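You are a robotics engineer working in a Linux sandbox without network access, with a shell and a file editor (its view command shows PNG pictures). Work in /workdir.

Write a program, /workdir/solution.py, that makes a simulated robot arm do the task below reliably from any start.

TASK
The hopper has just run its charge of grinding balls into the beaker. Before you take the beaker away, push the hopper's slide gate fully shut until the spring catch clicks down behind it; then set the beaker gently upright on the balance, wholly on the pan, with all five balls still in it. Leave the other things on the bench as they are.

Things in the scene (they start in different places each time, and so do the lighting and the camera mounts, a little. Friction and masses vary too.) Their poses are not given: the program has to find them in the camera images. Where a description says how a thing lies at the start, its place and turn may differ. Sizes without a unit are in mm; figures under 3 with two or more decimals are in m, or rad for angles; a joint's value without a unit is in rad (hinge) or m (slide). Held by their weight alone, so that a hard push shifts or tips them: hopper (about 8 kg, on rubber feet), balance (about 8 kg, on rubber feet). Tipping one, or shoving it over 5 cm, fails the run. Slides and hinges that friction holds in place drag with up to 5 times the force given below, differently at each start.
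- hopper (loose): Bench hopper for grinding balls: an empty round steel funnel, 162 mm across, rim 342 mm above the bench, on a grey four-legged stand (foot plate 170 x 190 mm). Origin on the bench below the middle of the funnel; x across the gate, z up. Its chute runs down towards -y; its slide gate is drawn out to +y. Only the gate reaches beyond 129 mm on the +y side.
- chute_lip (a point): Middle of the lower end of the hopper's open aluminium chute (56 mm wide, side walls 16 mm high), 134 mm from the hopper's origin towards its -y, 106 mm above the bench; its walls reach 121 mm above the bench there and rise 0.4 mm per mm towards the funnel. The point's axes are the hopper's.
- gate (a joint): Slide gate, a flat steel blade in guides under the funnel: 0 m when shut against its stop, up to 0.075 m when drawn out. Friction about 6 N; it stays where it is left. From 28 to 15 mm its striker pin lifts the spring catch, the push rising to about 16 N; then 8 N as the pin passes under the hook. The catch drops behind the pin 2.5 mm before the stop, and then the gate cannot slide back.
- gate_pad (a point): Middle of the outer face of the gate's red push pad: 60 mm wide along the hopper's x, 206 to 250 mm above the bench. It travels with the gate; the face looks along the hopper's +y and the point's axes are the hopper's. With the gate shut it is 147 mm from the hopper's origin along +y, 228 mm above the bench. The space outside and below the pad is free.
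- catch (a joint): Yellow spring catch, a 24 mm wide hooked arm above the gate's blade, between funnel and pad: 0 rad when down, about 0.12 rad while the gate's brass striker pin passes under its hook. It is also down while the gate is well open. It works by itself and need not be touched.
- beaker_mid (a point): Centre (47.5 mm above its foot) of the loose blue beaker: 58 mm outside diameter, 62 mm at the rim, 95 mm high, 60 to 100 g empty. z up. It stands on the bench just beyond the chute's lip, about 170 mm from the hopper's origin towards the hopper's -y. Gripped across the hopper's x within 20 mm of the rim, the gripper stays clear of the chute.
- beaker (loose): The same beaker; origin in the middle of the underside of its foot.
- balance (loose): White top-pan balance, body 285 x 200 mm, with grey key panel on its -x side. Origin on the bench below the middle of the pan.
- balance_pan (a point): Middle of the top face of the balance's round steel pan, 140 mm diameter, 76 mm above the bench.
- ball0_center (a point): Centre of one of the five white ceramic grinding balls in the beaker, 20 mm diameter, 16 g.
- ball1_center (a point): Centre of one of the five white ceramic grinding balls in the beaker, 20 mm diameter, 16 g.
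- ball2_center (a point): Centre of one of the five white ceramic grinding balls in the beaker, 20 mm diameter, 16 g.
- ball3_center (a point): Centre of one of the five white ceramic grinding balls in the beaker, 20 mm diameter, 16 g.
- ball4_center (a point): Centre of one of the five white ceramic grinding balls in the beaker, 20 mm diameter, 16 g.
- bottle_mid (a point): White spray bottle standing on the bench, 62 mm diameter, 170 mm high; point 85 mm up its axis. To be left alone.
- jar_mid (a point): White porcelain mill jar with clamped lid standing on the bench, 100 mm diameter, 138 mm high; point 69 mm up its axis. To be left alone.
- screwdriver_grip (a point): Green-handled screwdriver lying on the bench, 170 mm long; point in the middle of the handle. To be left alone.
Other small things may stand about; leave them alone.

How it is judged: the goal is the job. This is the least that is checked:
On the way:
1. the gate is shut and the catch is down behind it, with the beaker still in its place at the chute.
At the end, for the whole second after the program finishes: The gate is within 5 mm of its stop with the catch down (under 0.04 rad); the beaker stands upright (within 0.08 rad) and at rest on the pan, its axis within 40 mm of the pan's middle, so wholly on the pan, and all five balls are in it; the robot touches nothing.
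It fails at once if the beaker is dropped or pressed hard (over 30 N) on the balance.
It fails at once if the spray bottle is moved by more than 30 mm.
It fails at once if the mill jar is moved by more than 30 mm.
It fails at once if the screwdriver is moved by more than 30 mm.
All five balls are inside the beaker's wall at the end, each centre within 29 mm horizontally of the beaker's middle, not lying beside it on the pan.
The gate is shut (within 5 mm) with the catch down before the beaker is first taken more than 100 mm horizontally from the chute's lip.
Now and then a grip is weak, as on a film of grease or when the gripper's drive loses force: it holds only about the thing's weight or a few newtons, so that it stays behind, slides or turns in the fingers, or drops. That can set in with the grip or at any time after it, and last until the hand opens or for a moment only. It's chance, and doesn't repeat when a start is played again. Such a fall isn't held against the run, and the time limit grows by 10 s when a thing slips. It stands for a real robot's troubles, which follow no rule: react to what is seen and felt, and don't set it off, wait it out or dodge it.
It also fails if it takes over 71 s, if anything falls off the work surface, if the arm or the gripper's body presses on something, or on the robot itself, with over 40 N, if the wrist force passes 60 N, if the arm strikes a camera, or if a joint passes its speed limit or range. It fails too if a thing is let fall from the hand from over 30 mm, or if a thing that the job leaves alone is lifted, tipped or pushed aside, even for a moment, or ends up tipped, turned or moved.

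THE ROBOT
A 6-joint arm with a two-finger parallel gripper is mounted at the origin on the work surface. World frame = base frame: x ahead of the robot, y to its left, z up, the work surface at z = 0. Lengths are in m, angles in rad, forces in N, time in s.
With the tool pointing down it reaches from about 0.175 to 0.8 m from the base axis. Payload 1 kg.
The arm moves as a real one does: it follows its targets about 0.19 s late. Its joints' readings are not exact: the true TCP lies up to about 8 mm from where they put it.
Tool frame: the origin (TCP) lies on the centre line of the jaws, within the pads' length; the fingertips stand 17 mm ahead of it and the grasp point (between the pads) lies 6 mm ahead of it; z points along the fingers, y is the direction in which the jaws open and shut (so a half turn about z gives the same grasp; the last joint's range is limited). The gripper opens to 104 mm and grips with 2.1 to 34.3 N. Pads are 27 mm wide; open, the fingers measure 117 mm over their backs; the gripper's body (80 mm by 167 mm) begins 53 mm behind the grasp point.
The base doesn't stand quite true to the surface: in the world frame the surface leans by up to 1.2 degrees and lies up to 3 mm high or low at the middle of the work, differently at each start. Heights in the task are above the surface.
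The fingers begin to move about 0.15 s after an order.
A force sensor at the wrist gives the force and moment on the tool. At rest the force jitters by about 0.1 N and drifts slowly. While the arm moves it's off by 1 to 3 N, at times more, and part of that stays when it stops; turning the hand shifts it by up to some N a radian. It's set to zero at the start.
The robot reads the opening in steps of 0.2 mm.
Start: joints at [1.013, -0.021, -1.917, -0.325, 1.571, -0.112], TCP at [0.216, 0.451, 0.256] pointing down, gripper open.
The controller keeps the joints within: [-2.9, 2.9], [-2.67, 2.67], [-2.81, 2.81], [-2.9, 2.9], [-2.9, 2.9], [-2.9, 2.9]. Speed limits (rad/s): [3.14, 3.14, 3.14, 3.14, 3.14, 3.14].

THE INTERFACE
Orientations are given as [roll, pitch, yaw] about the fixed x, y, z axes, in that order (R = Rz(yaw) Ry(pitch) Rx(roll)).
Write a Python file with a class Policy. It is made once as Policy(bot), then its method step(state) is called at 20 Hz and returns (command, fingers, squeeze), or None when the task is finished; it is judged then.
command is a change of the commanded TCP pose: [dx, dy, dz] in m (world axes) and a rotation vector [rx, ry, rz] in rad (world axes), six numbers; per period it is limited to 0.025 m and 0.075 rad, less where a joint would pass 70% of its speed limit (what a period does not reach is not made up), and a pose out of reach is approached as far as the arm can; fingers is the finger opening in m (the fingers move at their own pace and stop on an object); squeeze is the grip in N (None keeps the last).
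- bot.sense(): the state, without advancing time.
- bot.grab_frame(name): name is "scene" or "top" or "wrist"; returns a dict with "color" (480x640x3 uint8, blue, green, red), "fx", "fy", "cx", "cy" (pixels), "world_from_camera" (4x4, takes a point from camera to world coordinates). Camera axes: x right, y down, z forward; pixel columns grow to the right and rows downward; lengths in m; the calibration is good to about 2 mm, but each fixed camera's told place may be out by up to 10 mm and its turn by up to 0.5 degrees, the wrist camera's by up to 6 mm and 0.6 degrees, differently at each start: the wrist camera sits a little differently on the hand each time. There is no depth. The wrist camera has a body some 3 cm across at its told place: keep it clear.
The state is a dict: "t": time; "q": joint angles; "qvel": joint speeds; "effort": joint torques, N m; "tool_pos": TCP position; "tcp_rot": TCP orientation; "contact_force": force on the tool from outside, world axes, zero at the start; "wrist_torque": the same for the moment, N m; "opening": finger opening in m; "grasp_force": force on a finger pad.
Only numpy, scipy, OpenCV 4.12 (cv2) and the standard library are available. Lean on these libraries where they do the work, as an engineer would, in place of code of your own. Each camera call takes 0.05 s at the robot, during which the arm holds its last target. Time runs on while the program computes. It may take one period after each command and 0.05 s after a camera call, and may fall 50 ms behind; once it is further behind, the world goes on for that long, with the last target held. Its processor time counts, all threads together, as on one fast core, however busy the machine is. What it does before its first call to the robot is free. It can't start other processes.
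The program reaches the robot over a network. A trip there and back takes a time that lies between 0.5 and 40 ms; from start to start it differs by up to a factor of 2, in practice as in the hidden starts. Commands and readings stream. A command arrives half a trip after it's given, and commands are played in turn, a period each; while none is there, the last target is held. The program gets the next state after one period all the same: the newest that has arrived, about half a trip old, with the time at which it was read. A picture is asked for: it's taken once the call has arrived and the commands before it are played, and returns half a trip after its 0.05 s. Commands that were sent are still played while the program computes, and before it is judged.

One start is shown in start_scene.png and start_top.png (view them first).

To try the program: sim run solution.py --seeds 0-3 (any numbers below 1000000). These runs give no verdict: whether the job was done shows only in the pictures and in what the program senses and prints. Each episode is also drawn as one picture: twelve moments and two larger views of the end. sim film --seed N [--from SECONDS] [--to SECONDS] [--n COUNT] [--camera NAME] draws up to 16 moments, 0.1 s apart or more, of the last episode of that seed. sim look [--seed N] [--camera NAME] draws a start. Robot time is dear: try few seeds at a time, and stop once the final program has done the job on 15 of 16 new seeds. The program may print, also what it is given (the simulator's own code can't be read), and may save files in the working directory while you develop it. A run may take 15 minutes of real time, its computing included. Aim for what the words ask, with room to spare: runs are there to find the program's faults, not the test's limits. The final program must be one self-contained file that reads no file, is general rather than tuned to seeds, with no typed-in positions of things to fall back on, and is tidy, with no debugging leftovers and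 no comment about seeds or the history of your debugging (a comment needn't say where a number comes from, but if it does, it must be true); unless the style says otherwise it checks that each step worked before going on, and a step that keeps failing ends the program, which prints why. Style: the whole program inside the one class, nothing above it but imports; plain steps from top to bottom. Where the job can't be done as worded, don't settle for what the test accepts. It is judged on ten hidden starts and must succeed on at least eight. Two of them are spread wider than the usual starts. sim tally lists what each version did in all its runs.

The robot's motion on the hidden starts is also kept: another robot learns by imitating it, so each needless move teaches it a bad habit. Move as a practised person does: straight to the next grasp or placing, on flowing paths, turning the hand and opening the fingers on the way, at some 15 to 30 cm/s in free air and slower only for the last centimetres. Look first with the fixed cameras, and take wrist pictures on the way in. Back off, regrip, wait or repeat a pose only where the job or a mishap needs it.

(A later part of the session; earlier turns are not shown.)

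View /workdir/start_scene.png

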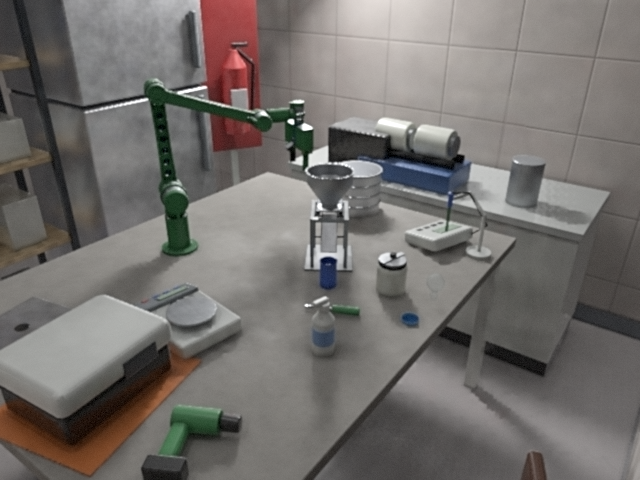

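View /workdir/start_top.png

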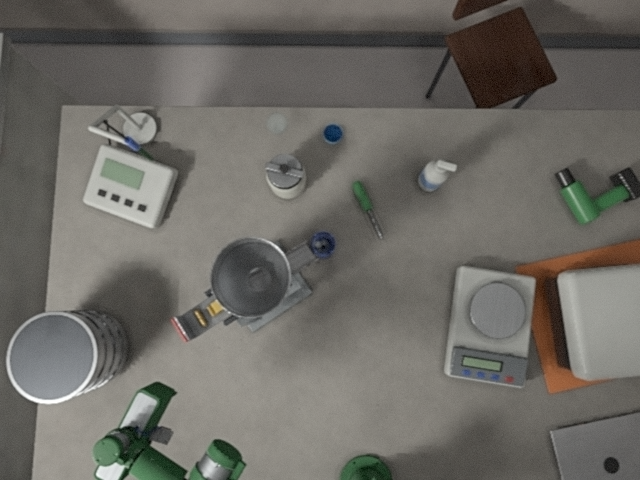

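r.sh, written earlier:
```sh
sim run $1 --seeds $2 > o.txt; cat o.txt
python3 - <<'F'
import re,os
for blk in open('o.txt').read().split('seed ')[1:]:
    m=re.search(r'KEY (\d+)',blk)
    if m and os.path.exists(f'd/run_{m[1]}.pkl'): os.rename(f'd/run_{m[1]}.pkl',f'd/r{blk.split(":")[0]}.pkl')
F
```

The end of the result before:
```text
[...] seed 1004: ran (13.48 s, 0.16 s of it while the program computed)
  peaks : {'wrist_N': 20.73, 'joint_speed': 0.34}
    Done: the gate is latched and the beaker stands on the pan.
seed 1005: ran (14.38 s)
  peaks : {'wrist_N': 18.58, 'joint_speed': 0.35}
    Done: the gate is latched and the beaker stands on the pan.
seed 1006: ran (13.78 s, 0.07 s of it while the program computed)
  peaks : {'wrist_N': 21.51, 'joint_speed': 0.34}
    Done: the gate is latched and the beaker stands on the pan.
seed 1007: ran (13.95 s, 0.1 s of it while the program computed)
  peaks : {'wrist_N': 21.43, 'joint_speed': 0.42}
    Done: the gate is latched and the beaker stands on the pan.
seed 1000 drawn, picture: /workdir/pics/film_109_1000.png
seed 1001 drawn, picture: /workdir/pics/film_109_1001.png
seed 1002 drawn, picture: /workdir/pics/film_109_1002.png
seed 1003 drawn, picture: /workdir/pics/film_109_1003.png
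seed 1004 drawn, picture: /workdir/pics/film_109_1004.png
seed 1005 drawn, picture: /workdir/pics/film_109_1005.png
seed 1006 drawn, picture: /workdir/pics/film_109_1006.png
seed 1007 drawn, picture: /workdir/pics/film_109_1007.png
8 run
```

```bash
cd /workdir; sim run solution.py --seeds 1008-1015 | tee f2.txt | grep -v -e printed -e drawn | sed 's/(forces.*limit)//'; python3 - <<'E'
import cv2,numpy as np,re
for k in (1,2):
    I=[cv2.imread(p)[675:] for p in re.findall(r'picture: (\S+)',open(f'f{k}.txt').read())]
    I=[np.hstack([i[0:390,170:480],cv2.resize(i[100:360,110:540],None,fx=1.5,fy=1.5,interpolation=cv2.INTER_CUBIC)]) for i in I]
    cv2.imwrite(f'd/e{k}.png',np.vstack([np.hstack(I[i:i+2]) for i in range(0,8,2)]))
E
sim tally
```

View /workdir/d/e1.png

View /workdir/d/e2.png

```text
seed 1008: ran (13.19 s, 0.09 s of it while the program computed)
  peaks : {'wrist_N': 25.3, 'joint_speed': 0.48}
    Done: the gate is latched and the beaker stands on the pan.
seed 1009: ran (13.87 s, 0.09 s of it while the program computed)
  peaks : {'wrist_N': 20.51, 'joint_speed': 0.36}
    Done: the gate is latched and the beaker stands on the pan.
seed 1010: ran (13.92 s, 0.08 s of it while the program computed)
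  peaks : {'wrist_N': 20.85, 'joint_speed': 0.44}
    Done: the gate is latched and the beaker stands on the pan.
seed 1011: ran (14.44 s, 0.09 s of it while the program computed)
  peaks : {'wrist_N': 21.71, 'joint_speed': 0.36}
    Done: the gate is latched and the beaker stands on the pan.
seed 1012: ran (13.39 s, 0.08 s of it while the program computed)
  peaks : {'wrist_N': 22.24, 'joint_speed': 0.45}
    Done: the gate is latched and the beaker stands on the pan.
seed 1013: ran (13.87 s, 0.12 s of it while the program computed)
  peaks : {'wrist_N': 21.34, 'joint_speed': 0.33}
    Done: the gate is latched and the beaker stands on the pan.
seed 1014: ran (13.89 s, 0.05 s of it while the program computed)
  peaks : {'wrist_N': 20.65, 'joint_speed': 0.33}
    Done: the gate is latched and the beaker stands on the pan.
seed 1015: ran (12.85 s, 0.07 s of it while the program computed)
  peaks : {'wrist_N': 18.04, 'joint_speed': 0.41}
    Done: the gate is latched and the beaker stands on the pan.
8 run
version 1, cap.py: 64 runs, on seeds 0-63; peak wrist force 0 N, highest fall 0 mm, largest shift of a thing to be left alone 0 mm
version 2, probe.py: 3 runs, on seeds 0-2; peak wrist force 32 N, highest fall 0 mm, largest shift of a thing to be left alone 0 mm
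version 3, dev.py: 4 runs, on seeds 2-5; peak wrist force 23 N, highest fall 0 mm, largest shift of a thing to be left alone 0 mm
version 4, dev.py: 20 runs, on seeds 6-25; peak wrist force 23 N, highest fall 0 mm, largest shift of a thing to be left alone 0 mm
version 5, dev_i.py: 1 runs, on seeds 24; peak wrist force 1 N, highest fall 0 mm, largest shift of a thing to be left alone 0 mm
version 6, dev_i.py: 1 runs, on seeds 31; peak wrist force 21 N, highest fall 46 mm, largest shift of a thing to be left alone 0 mm
version 7, dev_i.py: 1 runs, on seeds 63; peak wrist force 20 N, highest fall 84 mm, largest shift of a thing to be left alone 0 mm
version 8, dev_i.py: 1 runs, on seeds 24; peak wrist force 20 N, highest fall 0 mm, largest shift of a thing to be left alone 0 mm
version 9, dev.py: 5 runs, on seeds 25,40,48,51,63; peak wrist force 23 N, highest fall 0 mm, largest shift of a thing to be left alone 0 mm
version 10, dev_i.py: 1 runs, on seeds 24; peak wrist force 21 N, highest fall 0 mm, largest shift of a thing to be left alone 0 mm
version 11, solution.py as it stands: 16 runs, on seeds 1000-1015; peak wrist force 25 N, highest fall 0 mm, largest shift of a thing to be left alone 0 mm
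```

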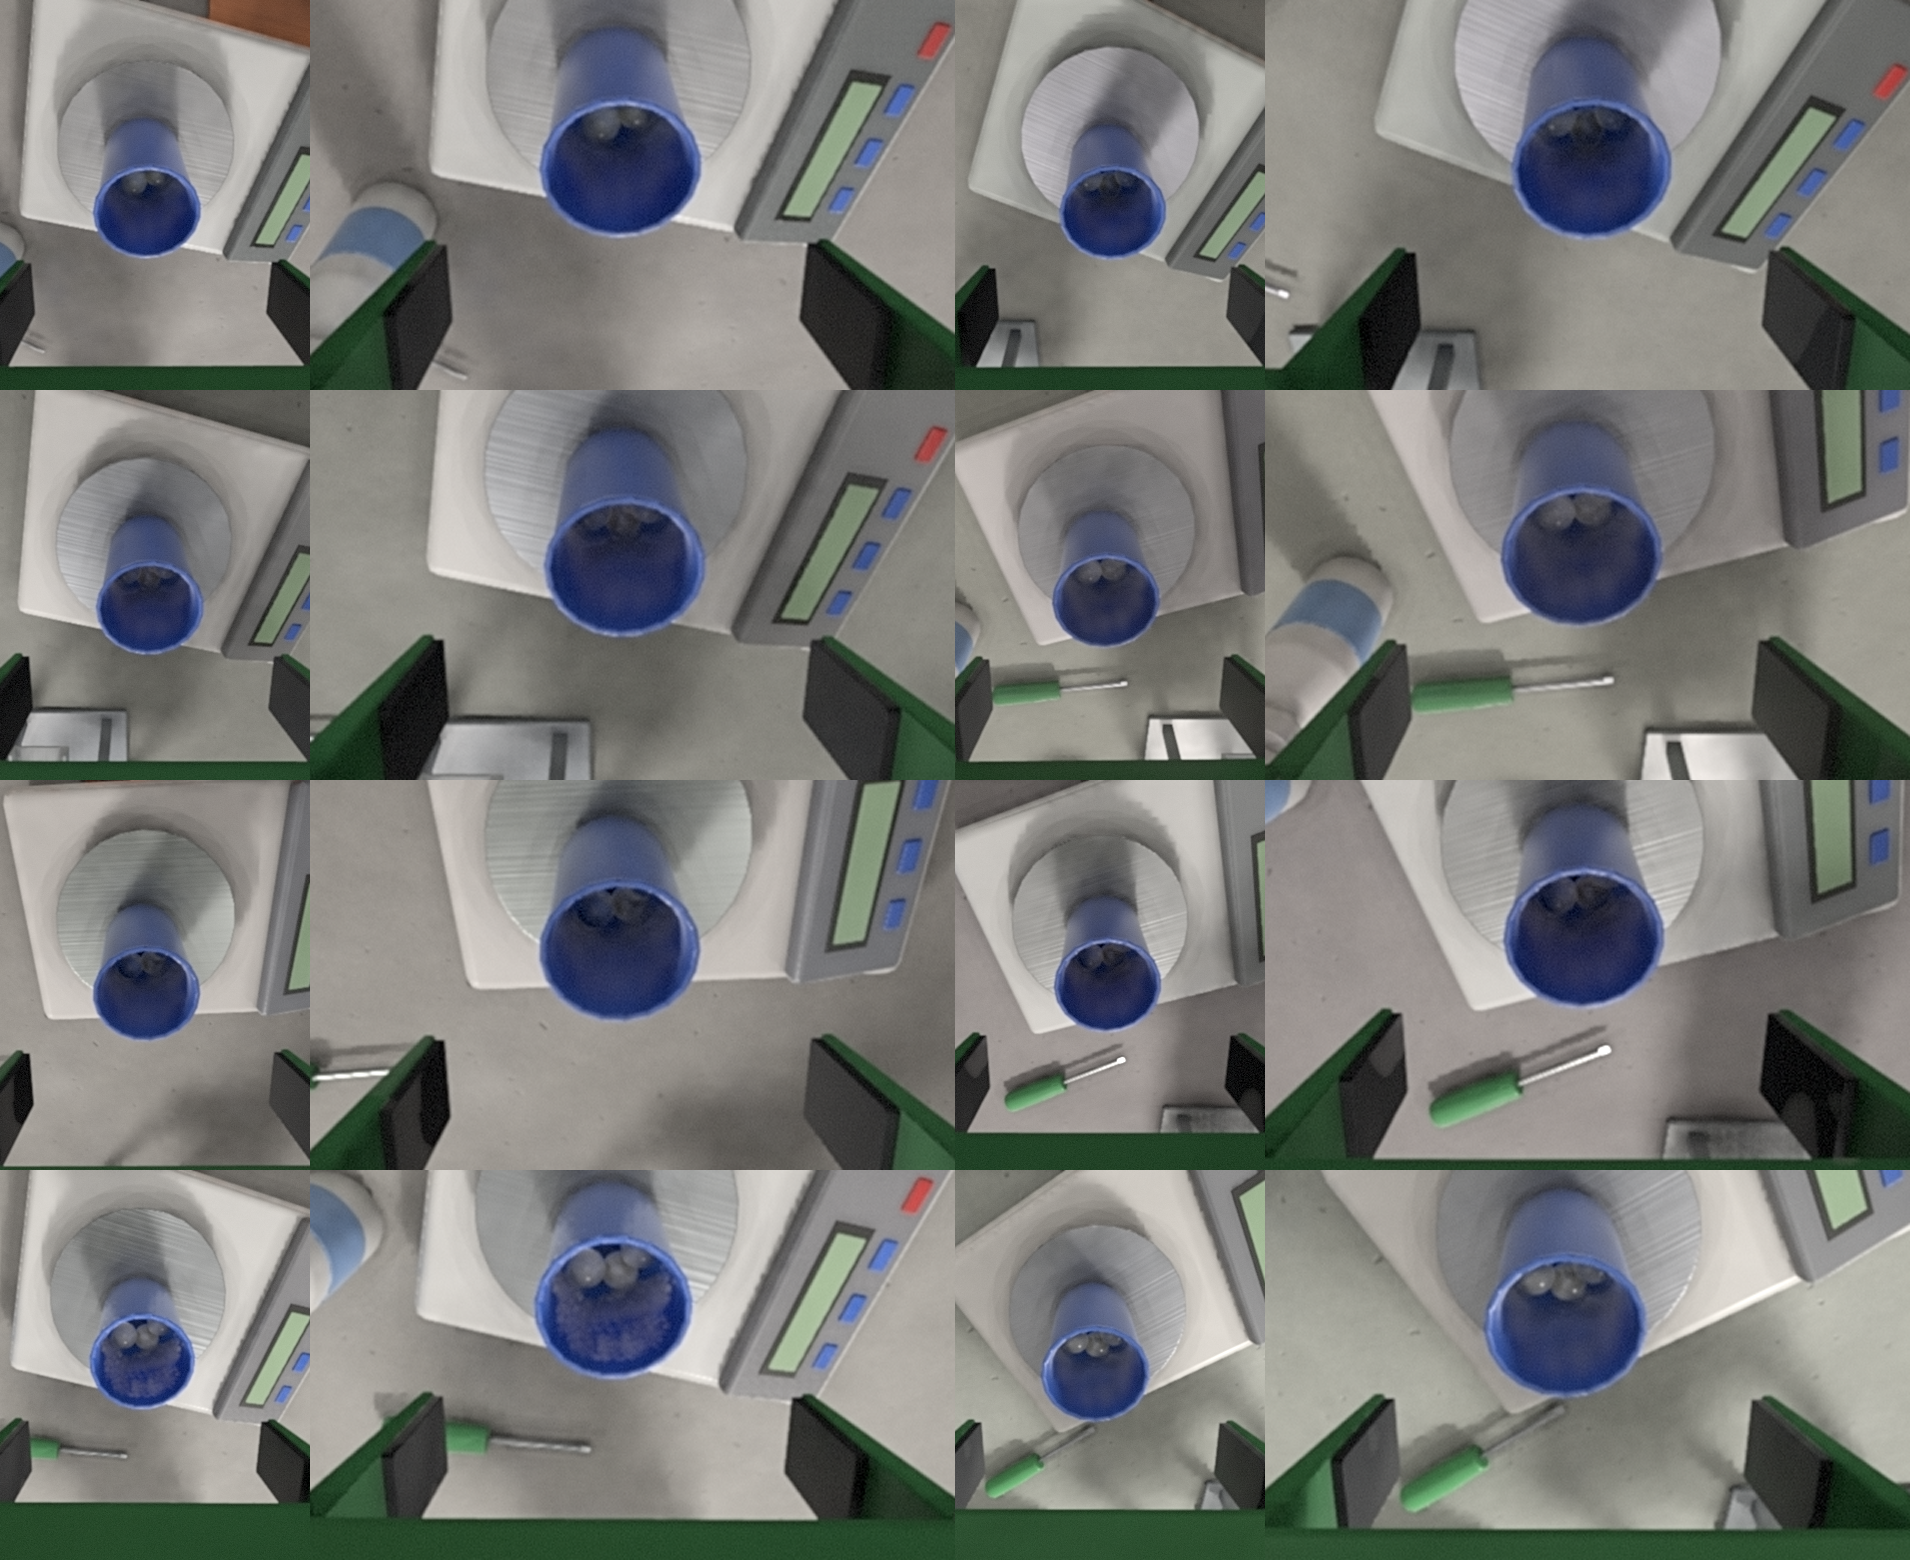

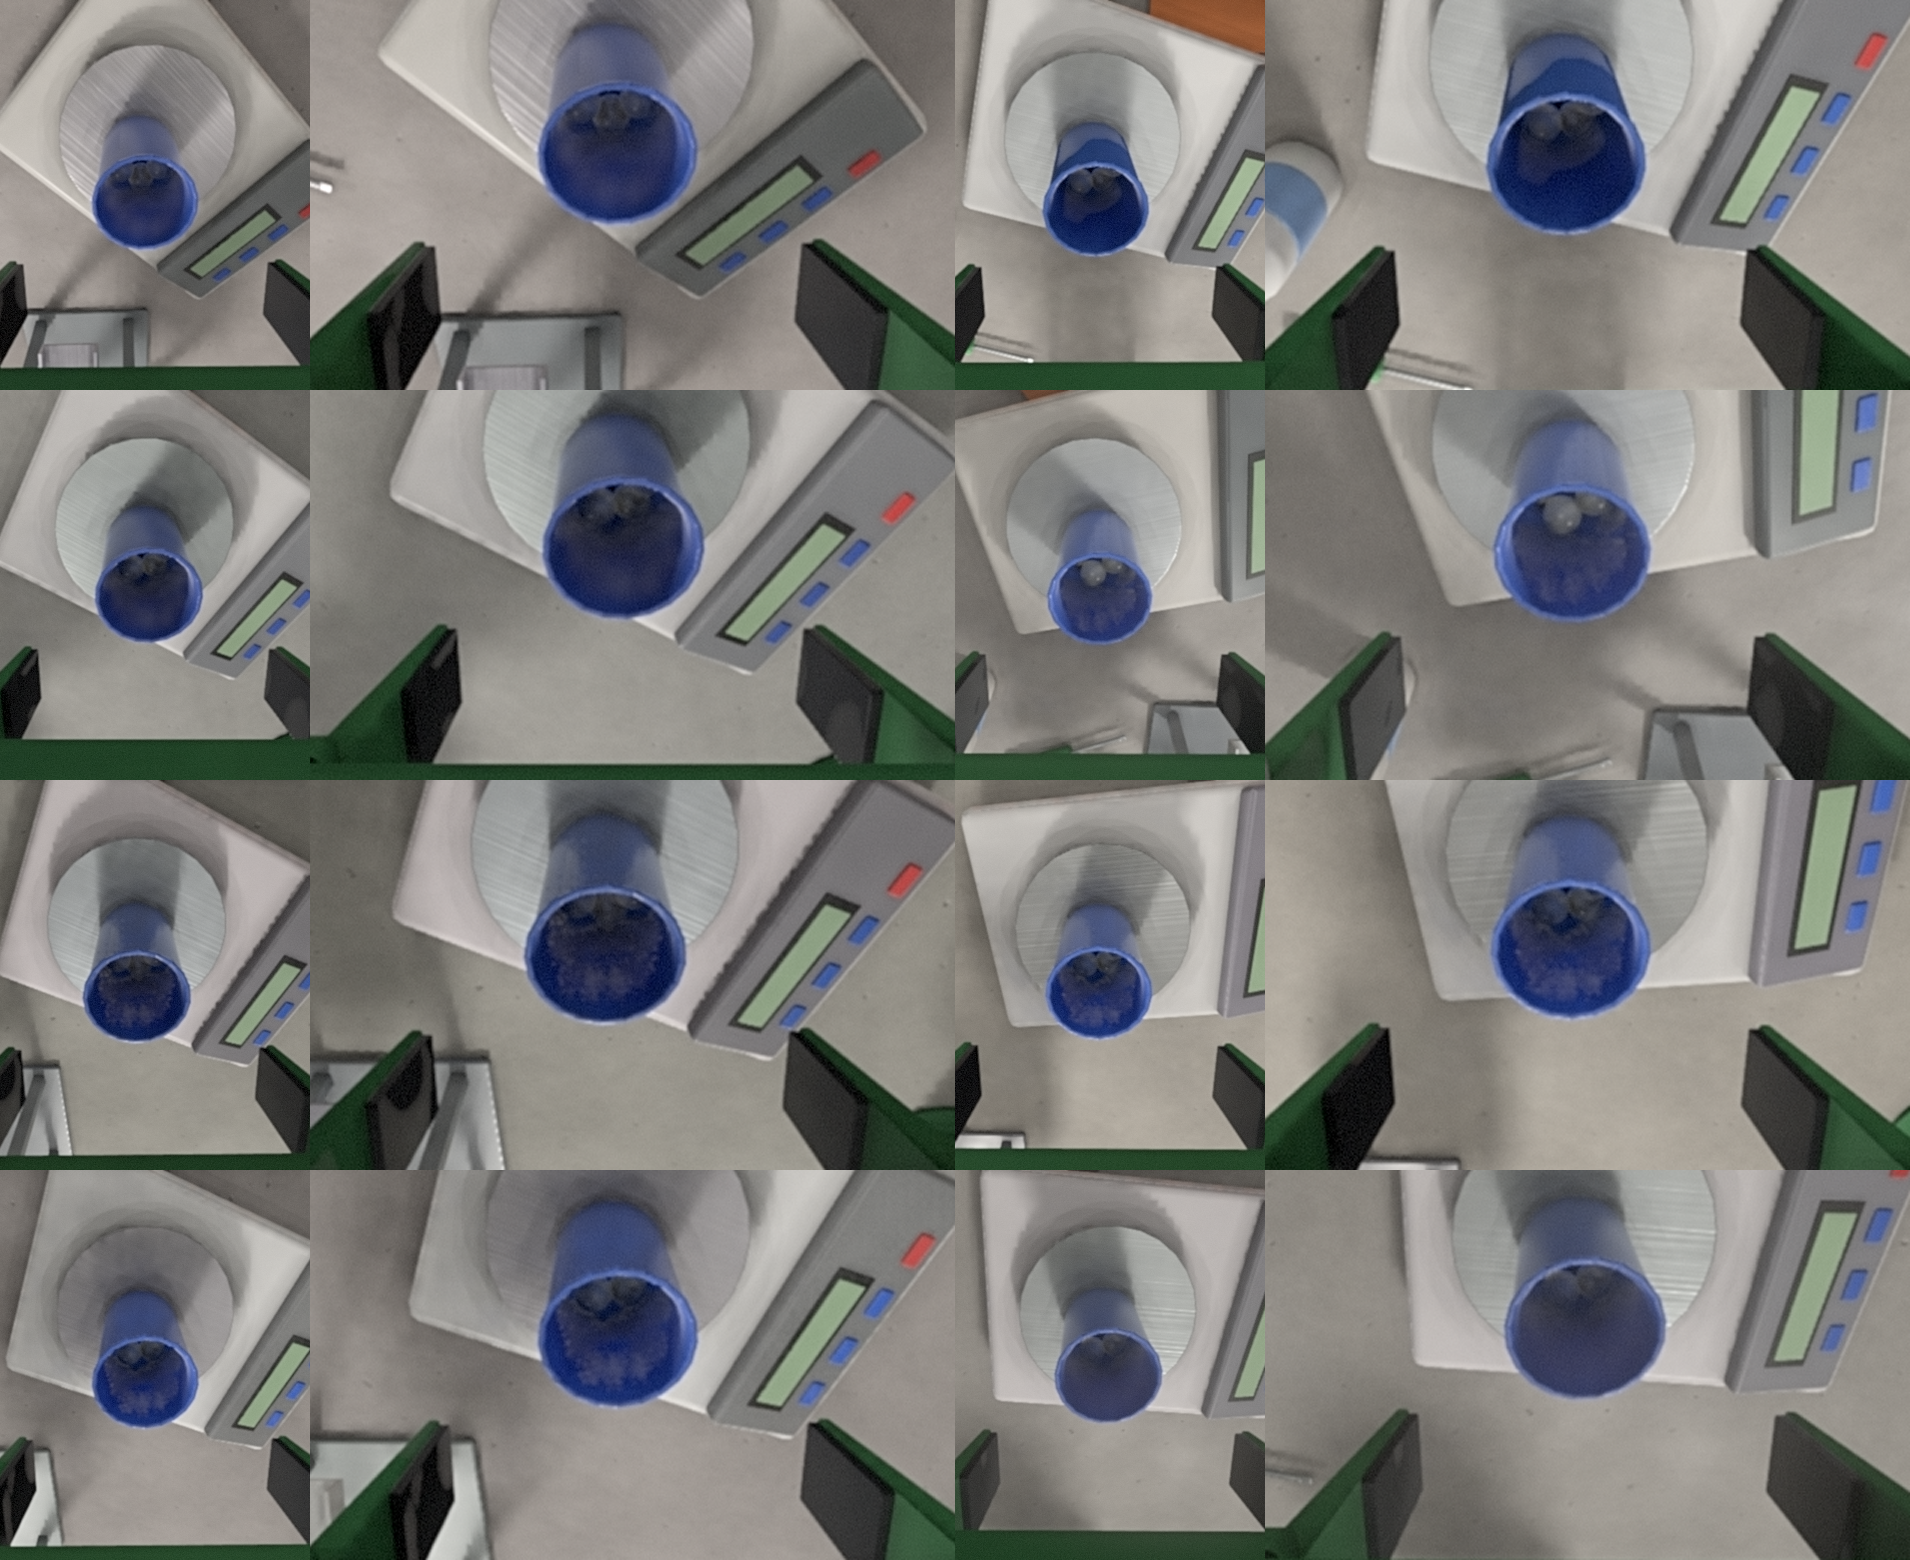

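```bash
cd /workdir; python3 - <<'E'
import cv2,numpy as np,re
I=[cv2.imread(p)[675:] for p in re.findall(r'picture: (\S+)',open('f1.txt').read()+open('f2.txt').read())]
I=[cv2.resize(i[170:340,750:970],None,fx=2.1,fy=2.1,interpolation=cv2.INTER_CUBIC) for i in I]
cv2.imwrite('d/z.png',np.vstack([np.hstack(I[i:i+4]) for i in range(0,16,4)]))
E
mkdir -p dev; mv an.py cap.py chk.py dev.py dev_i.py inj.py kin.py off.py probe.py v?.py wrap.py r.sh o.txt f?.txt dev/; ls
```

View /workdir/d/z.png

```text
d
dev
pics
solution.py
start_scene.png
start_top.png
```

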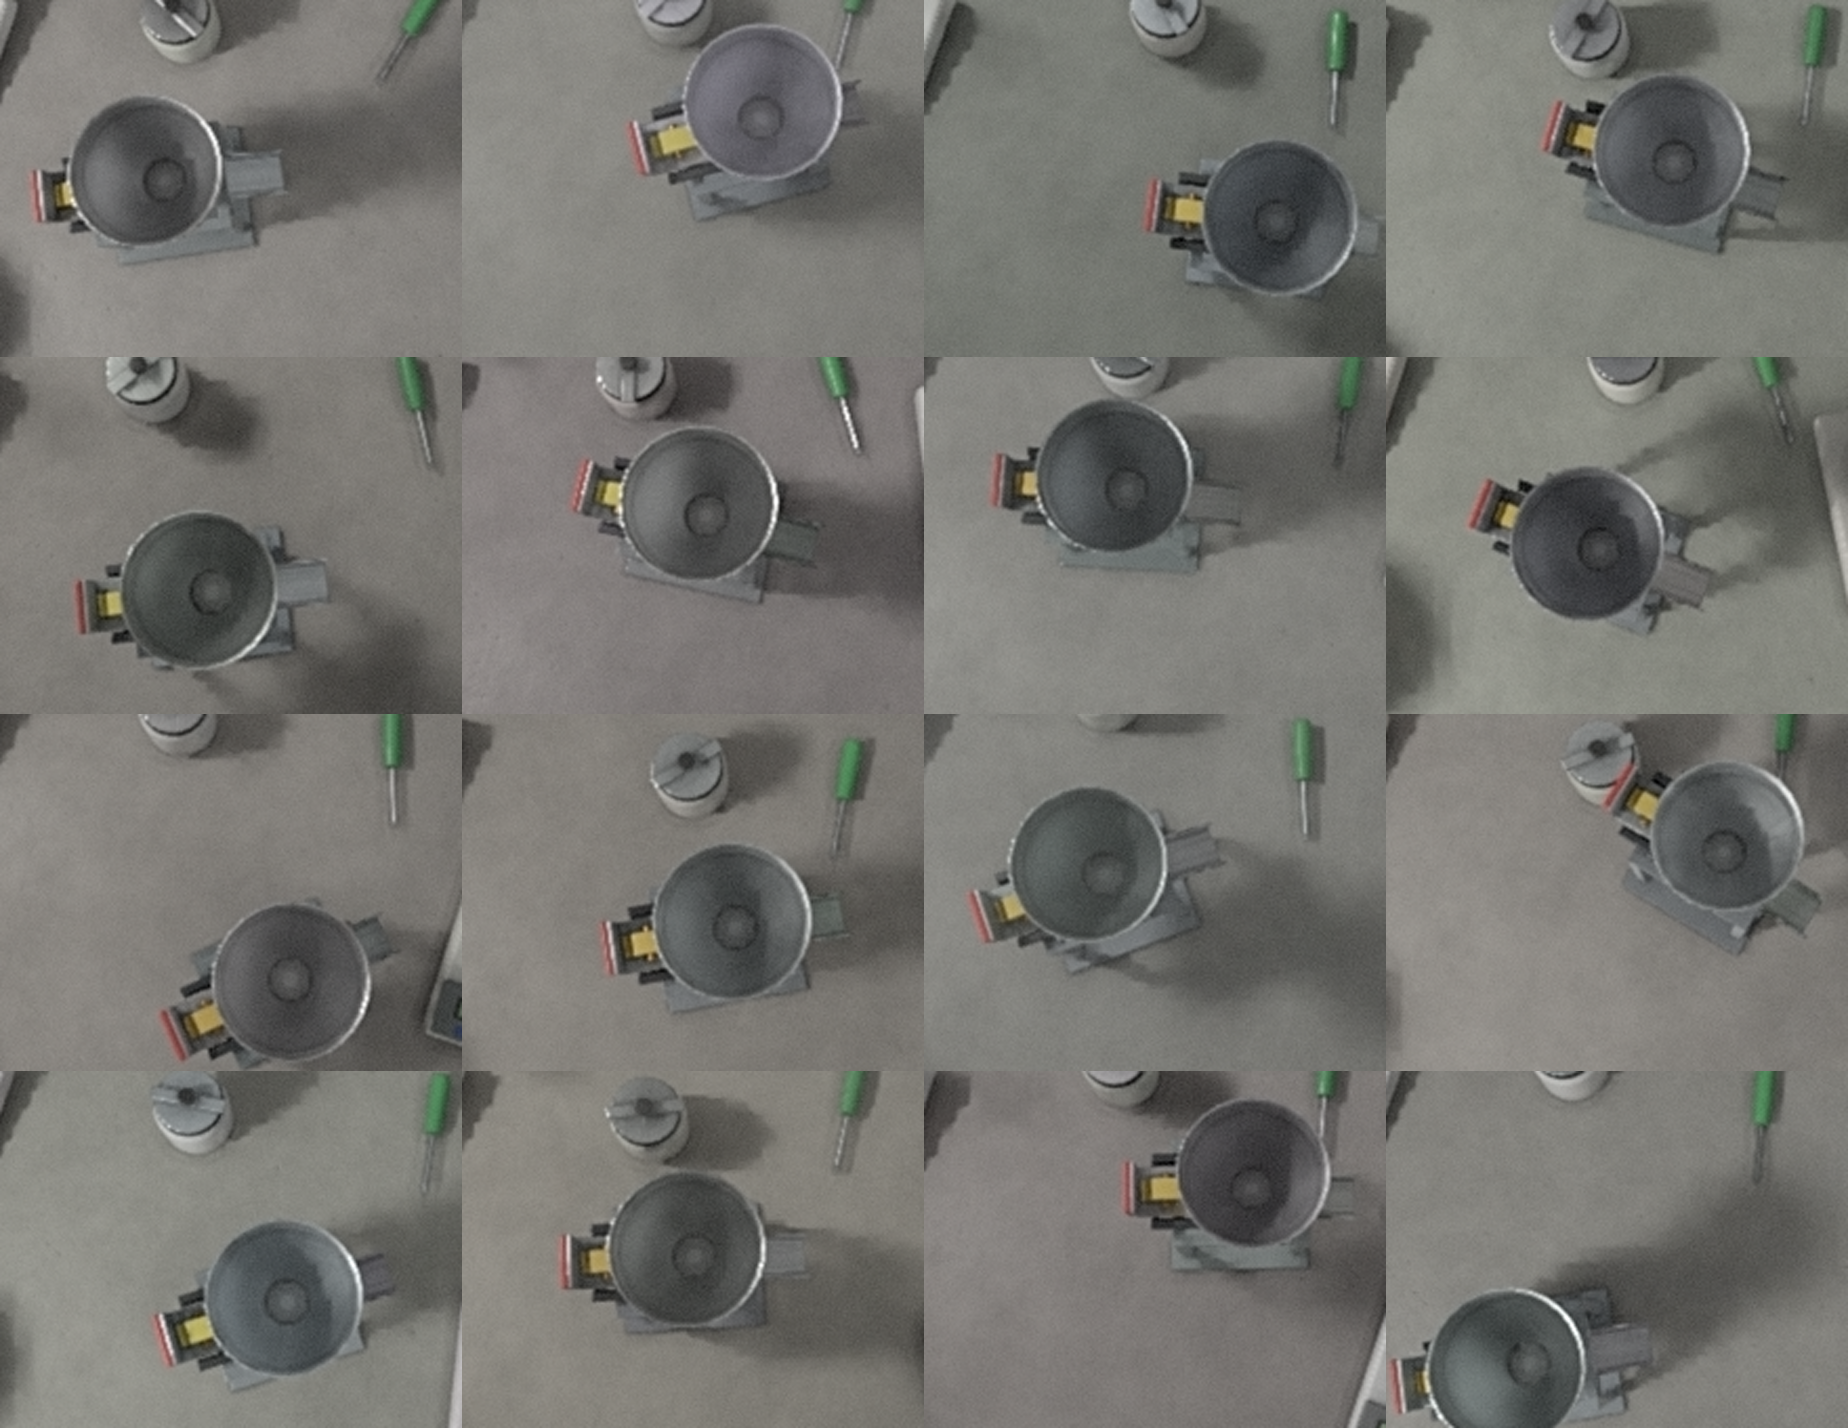

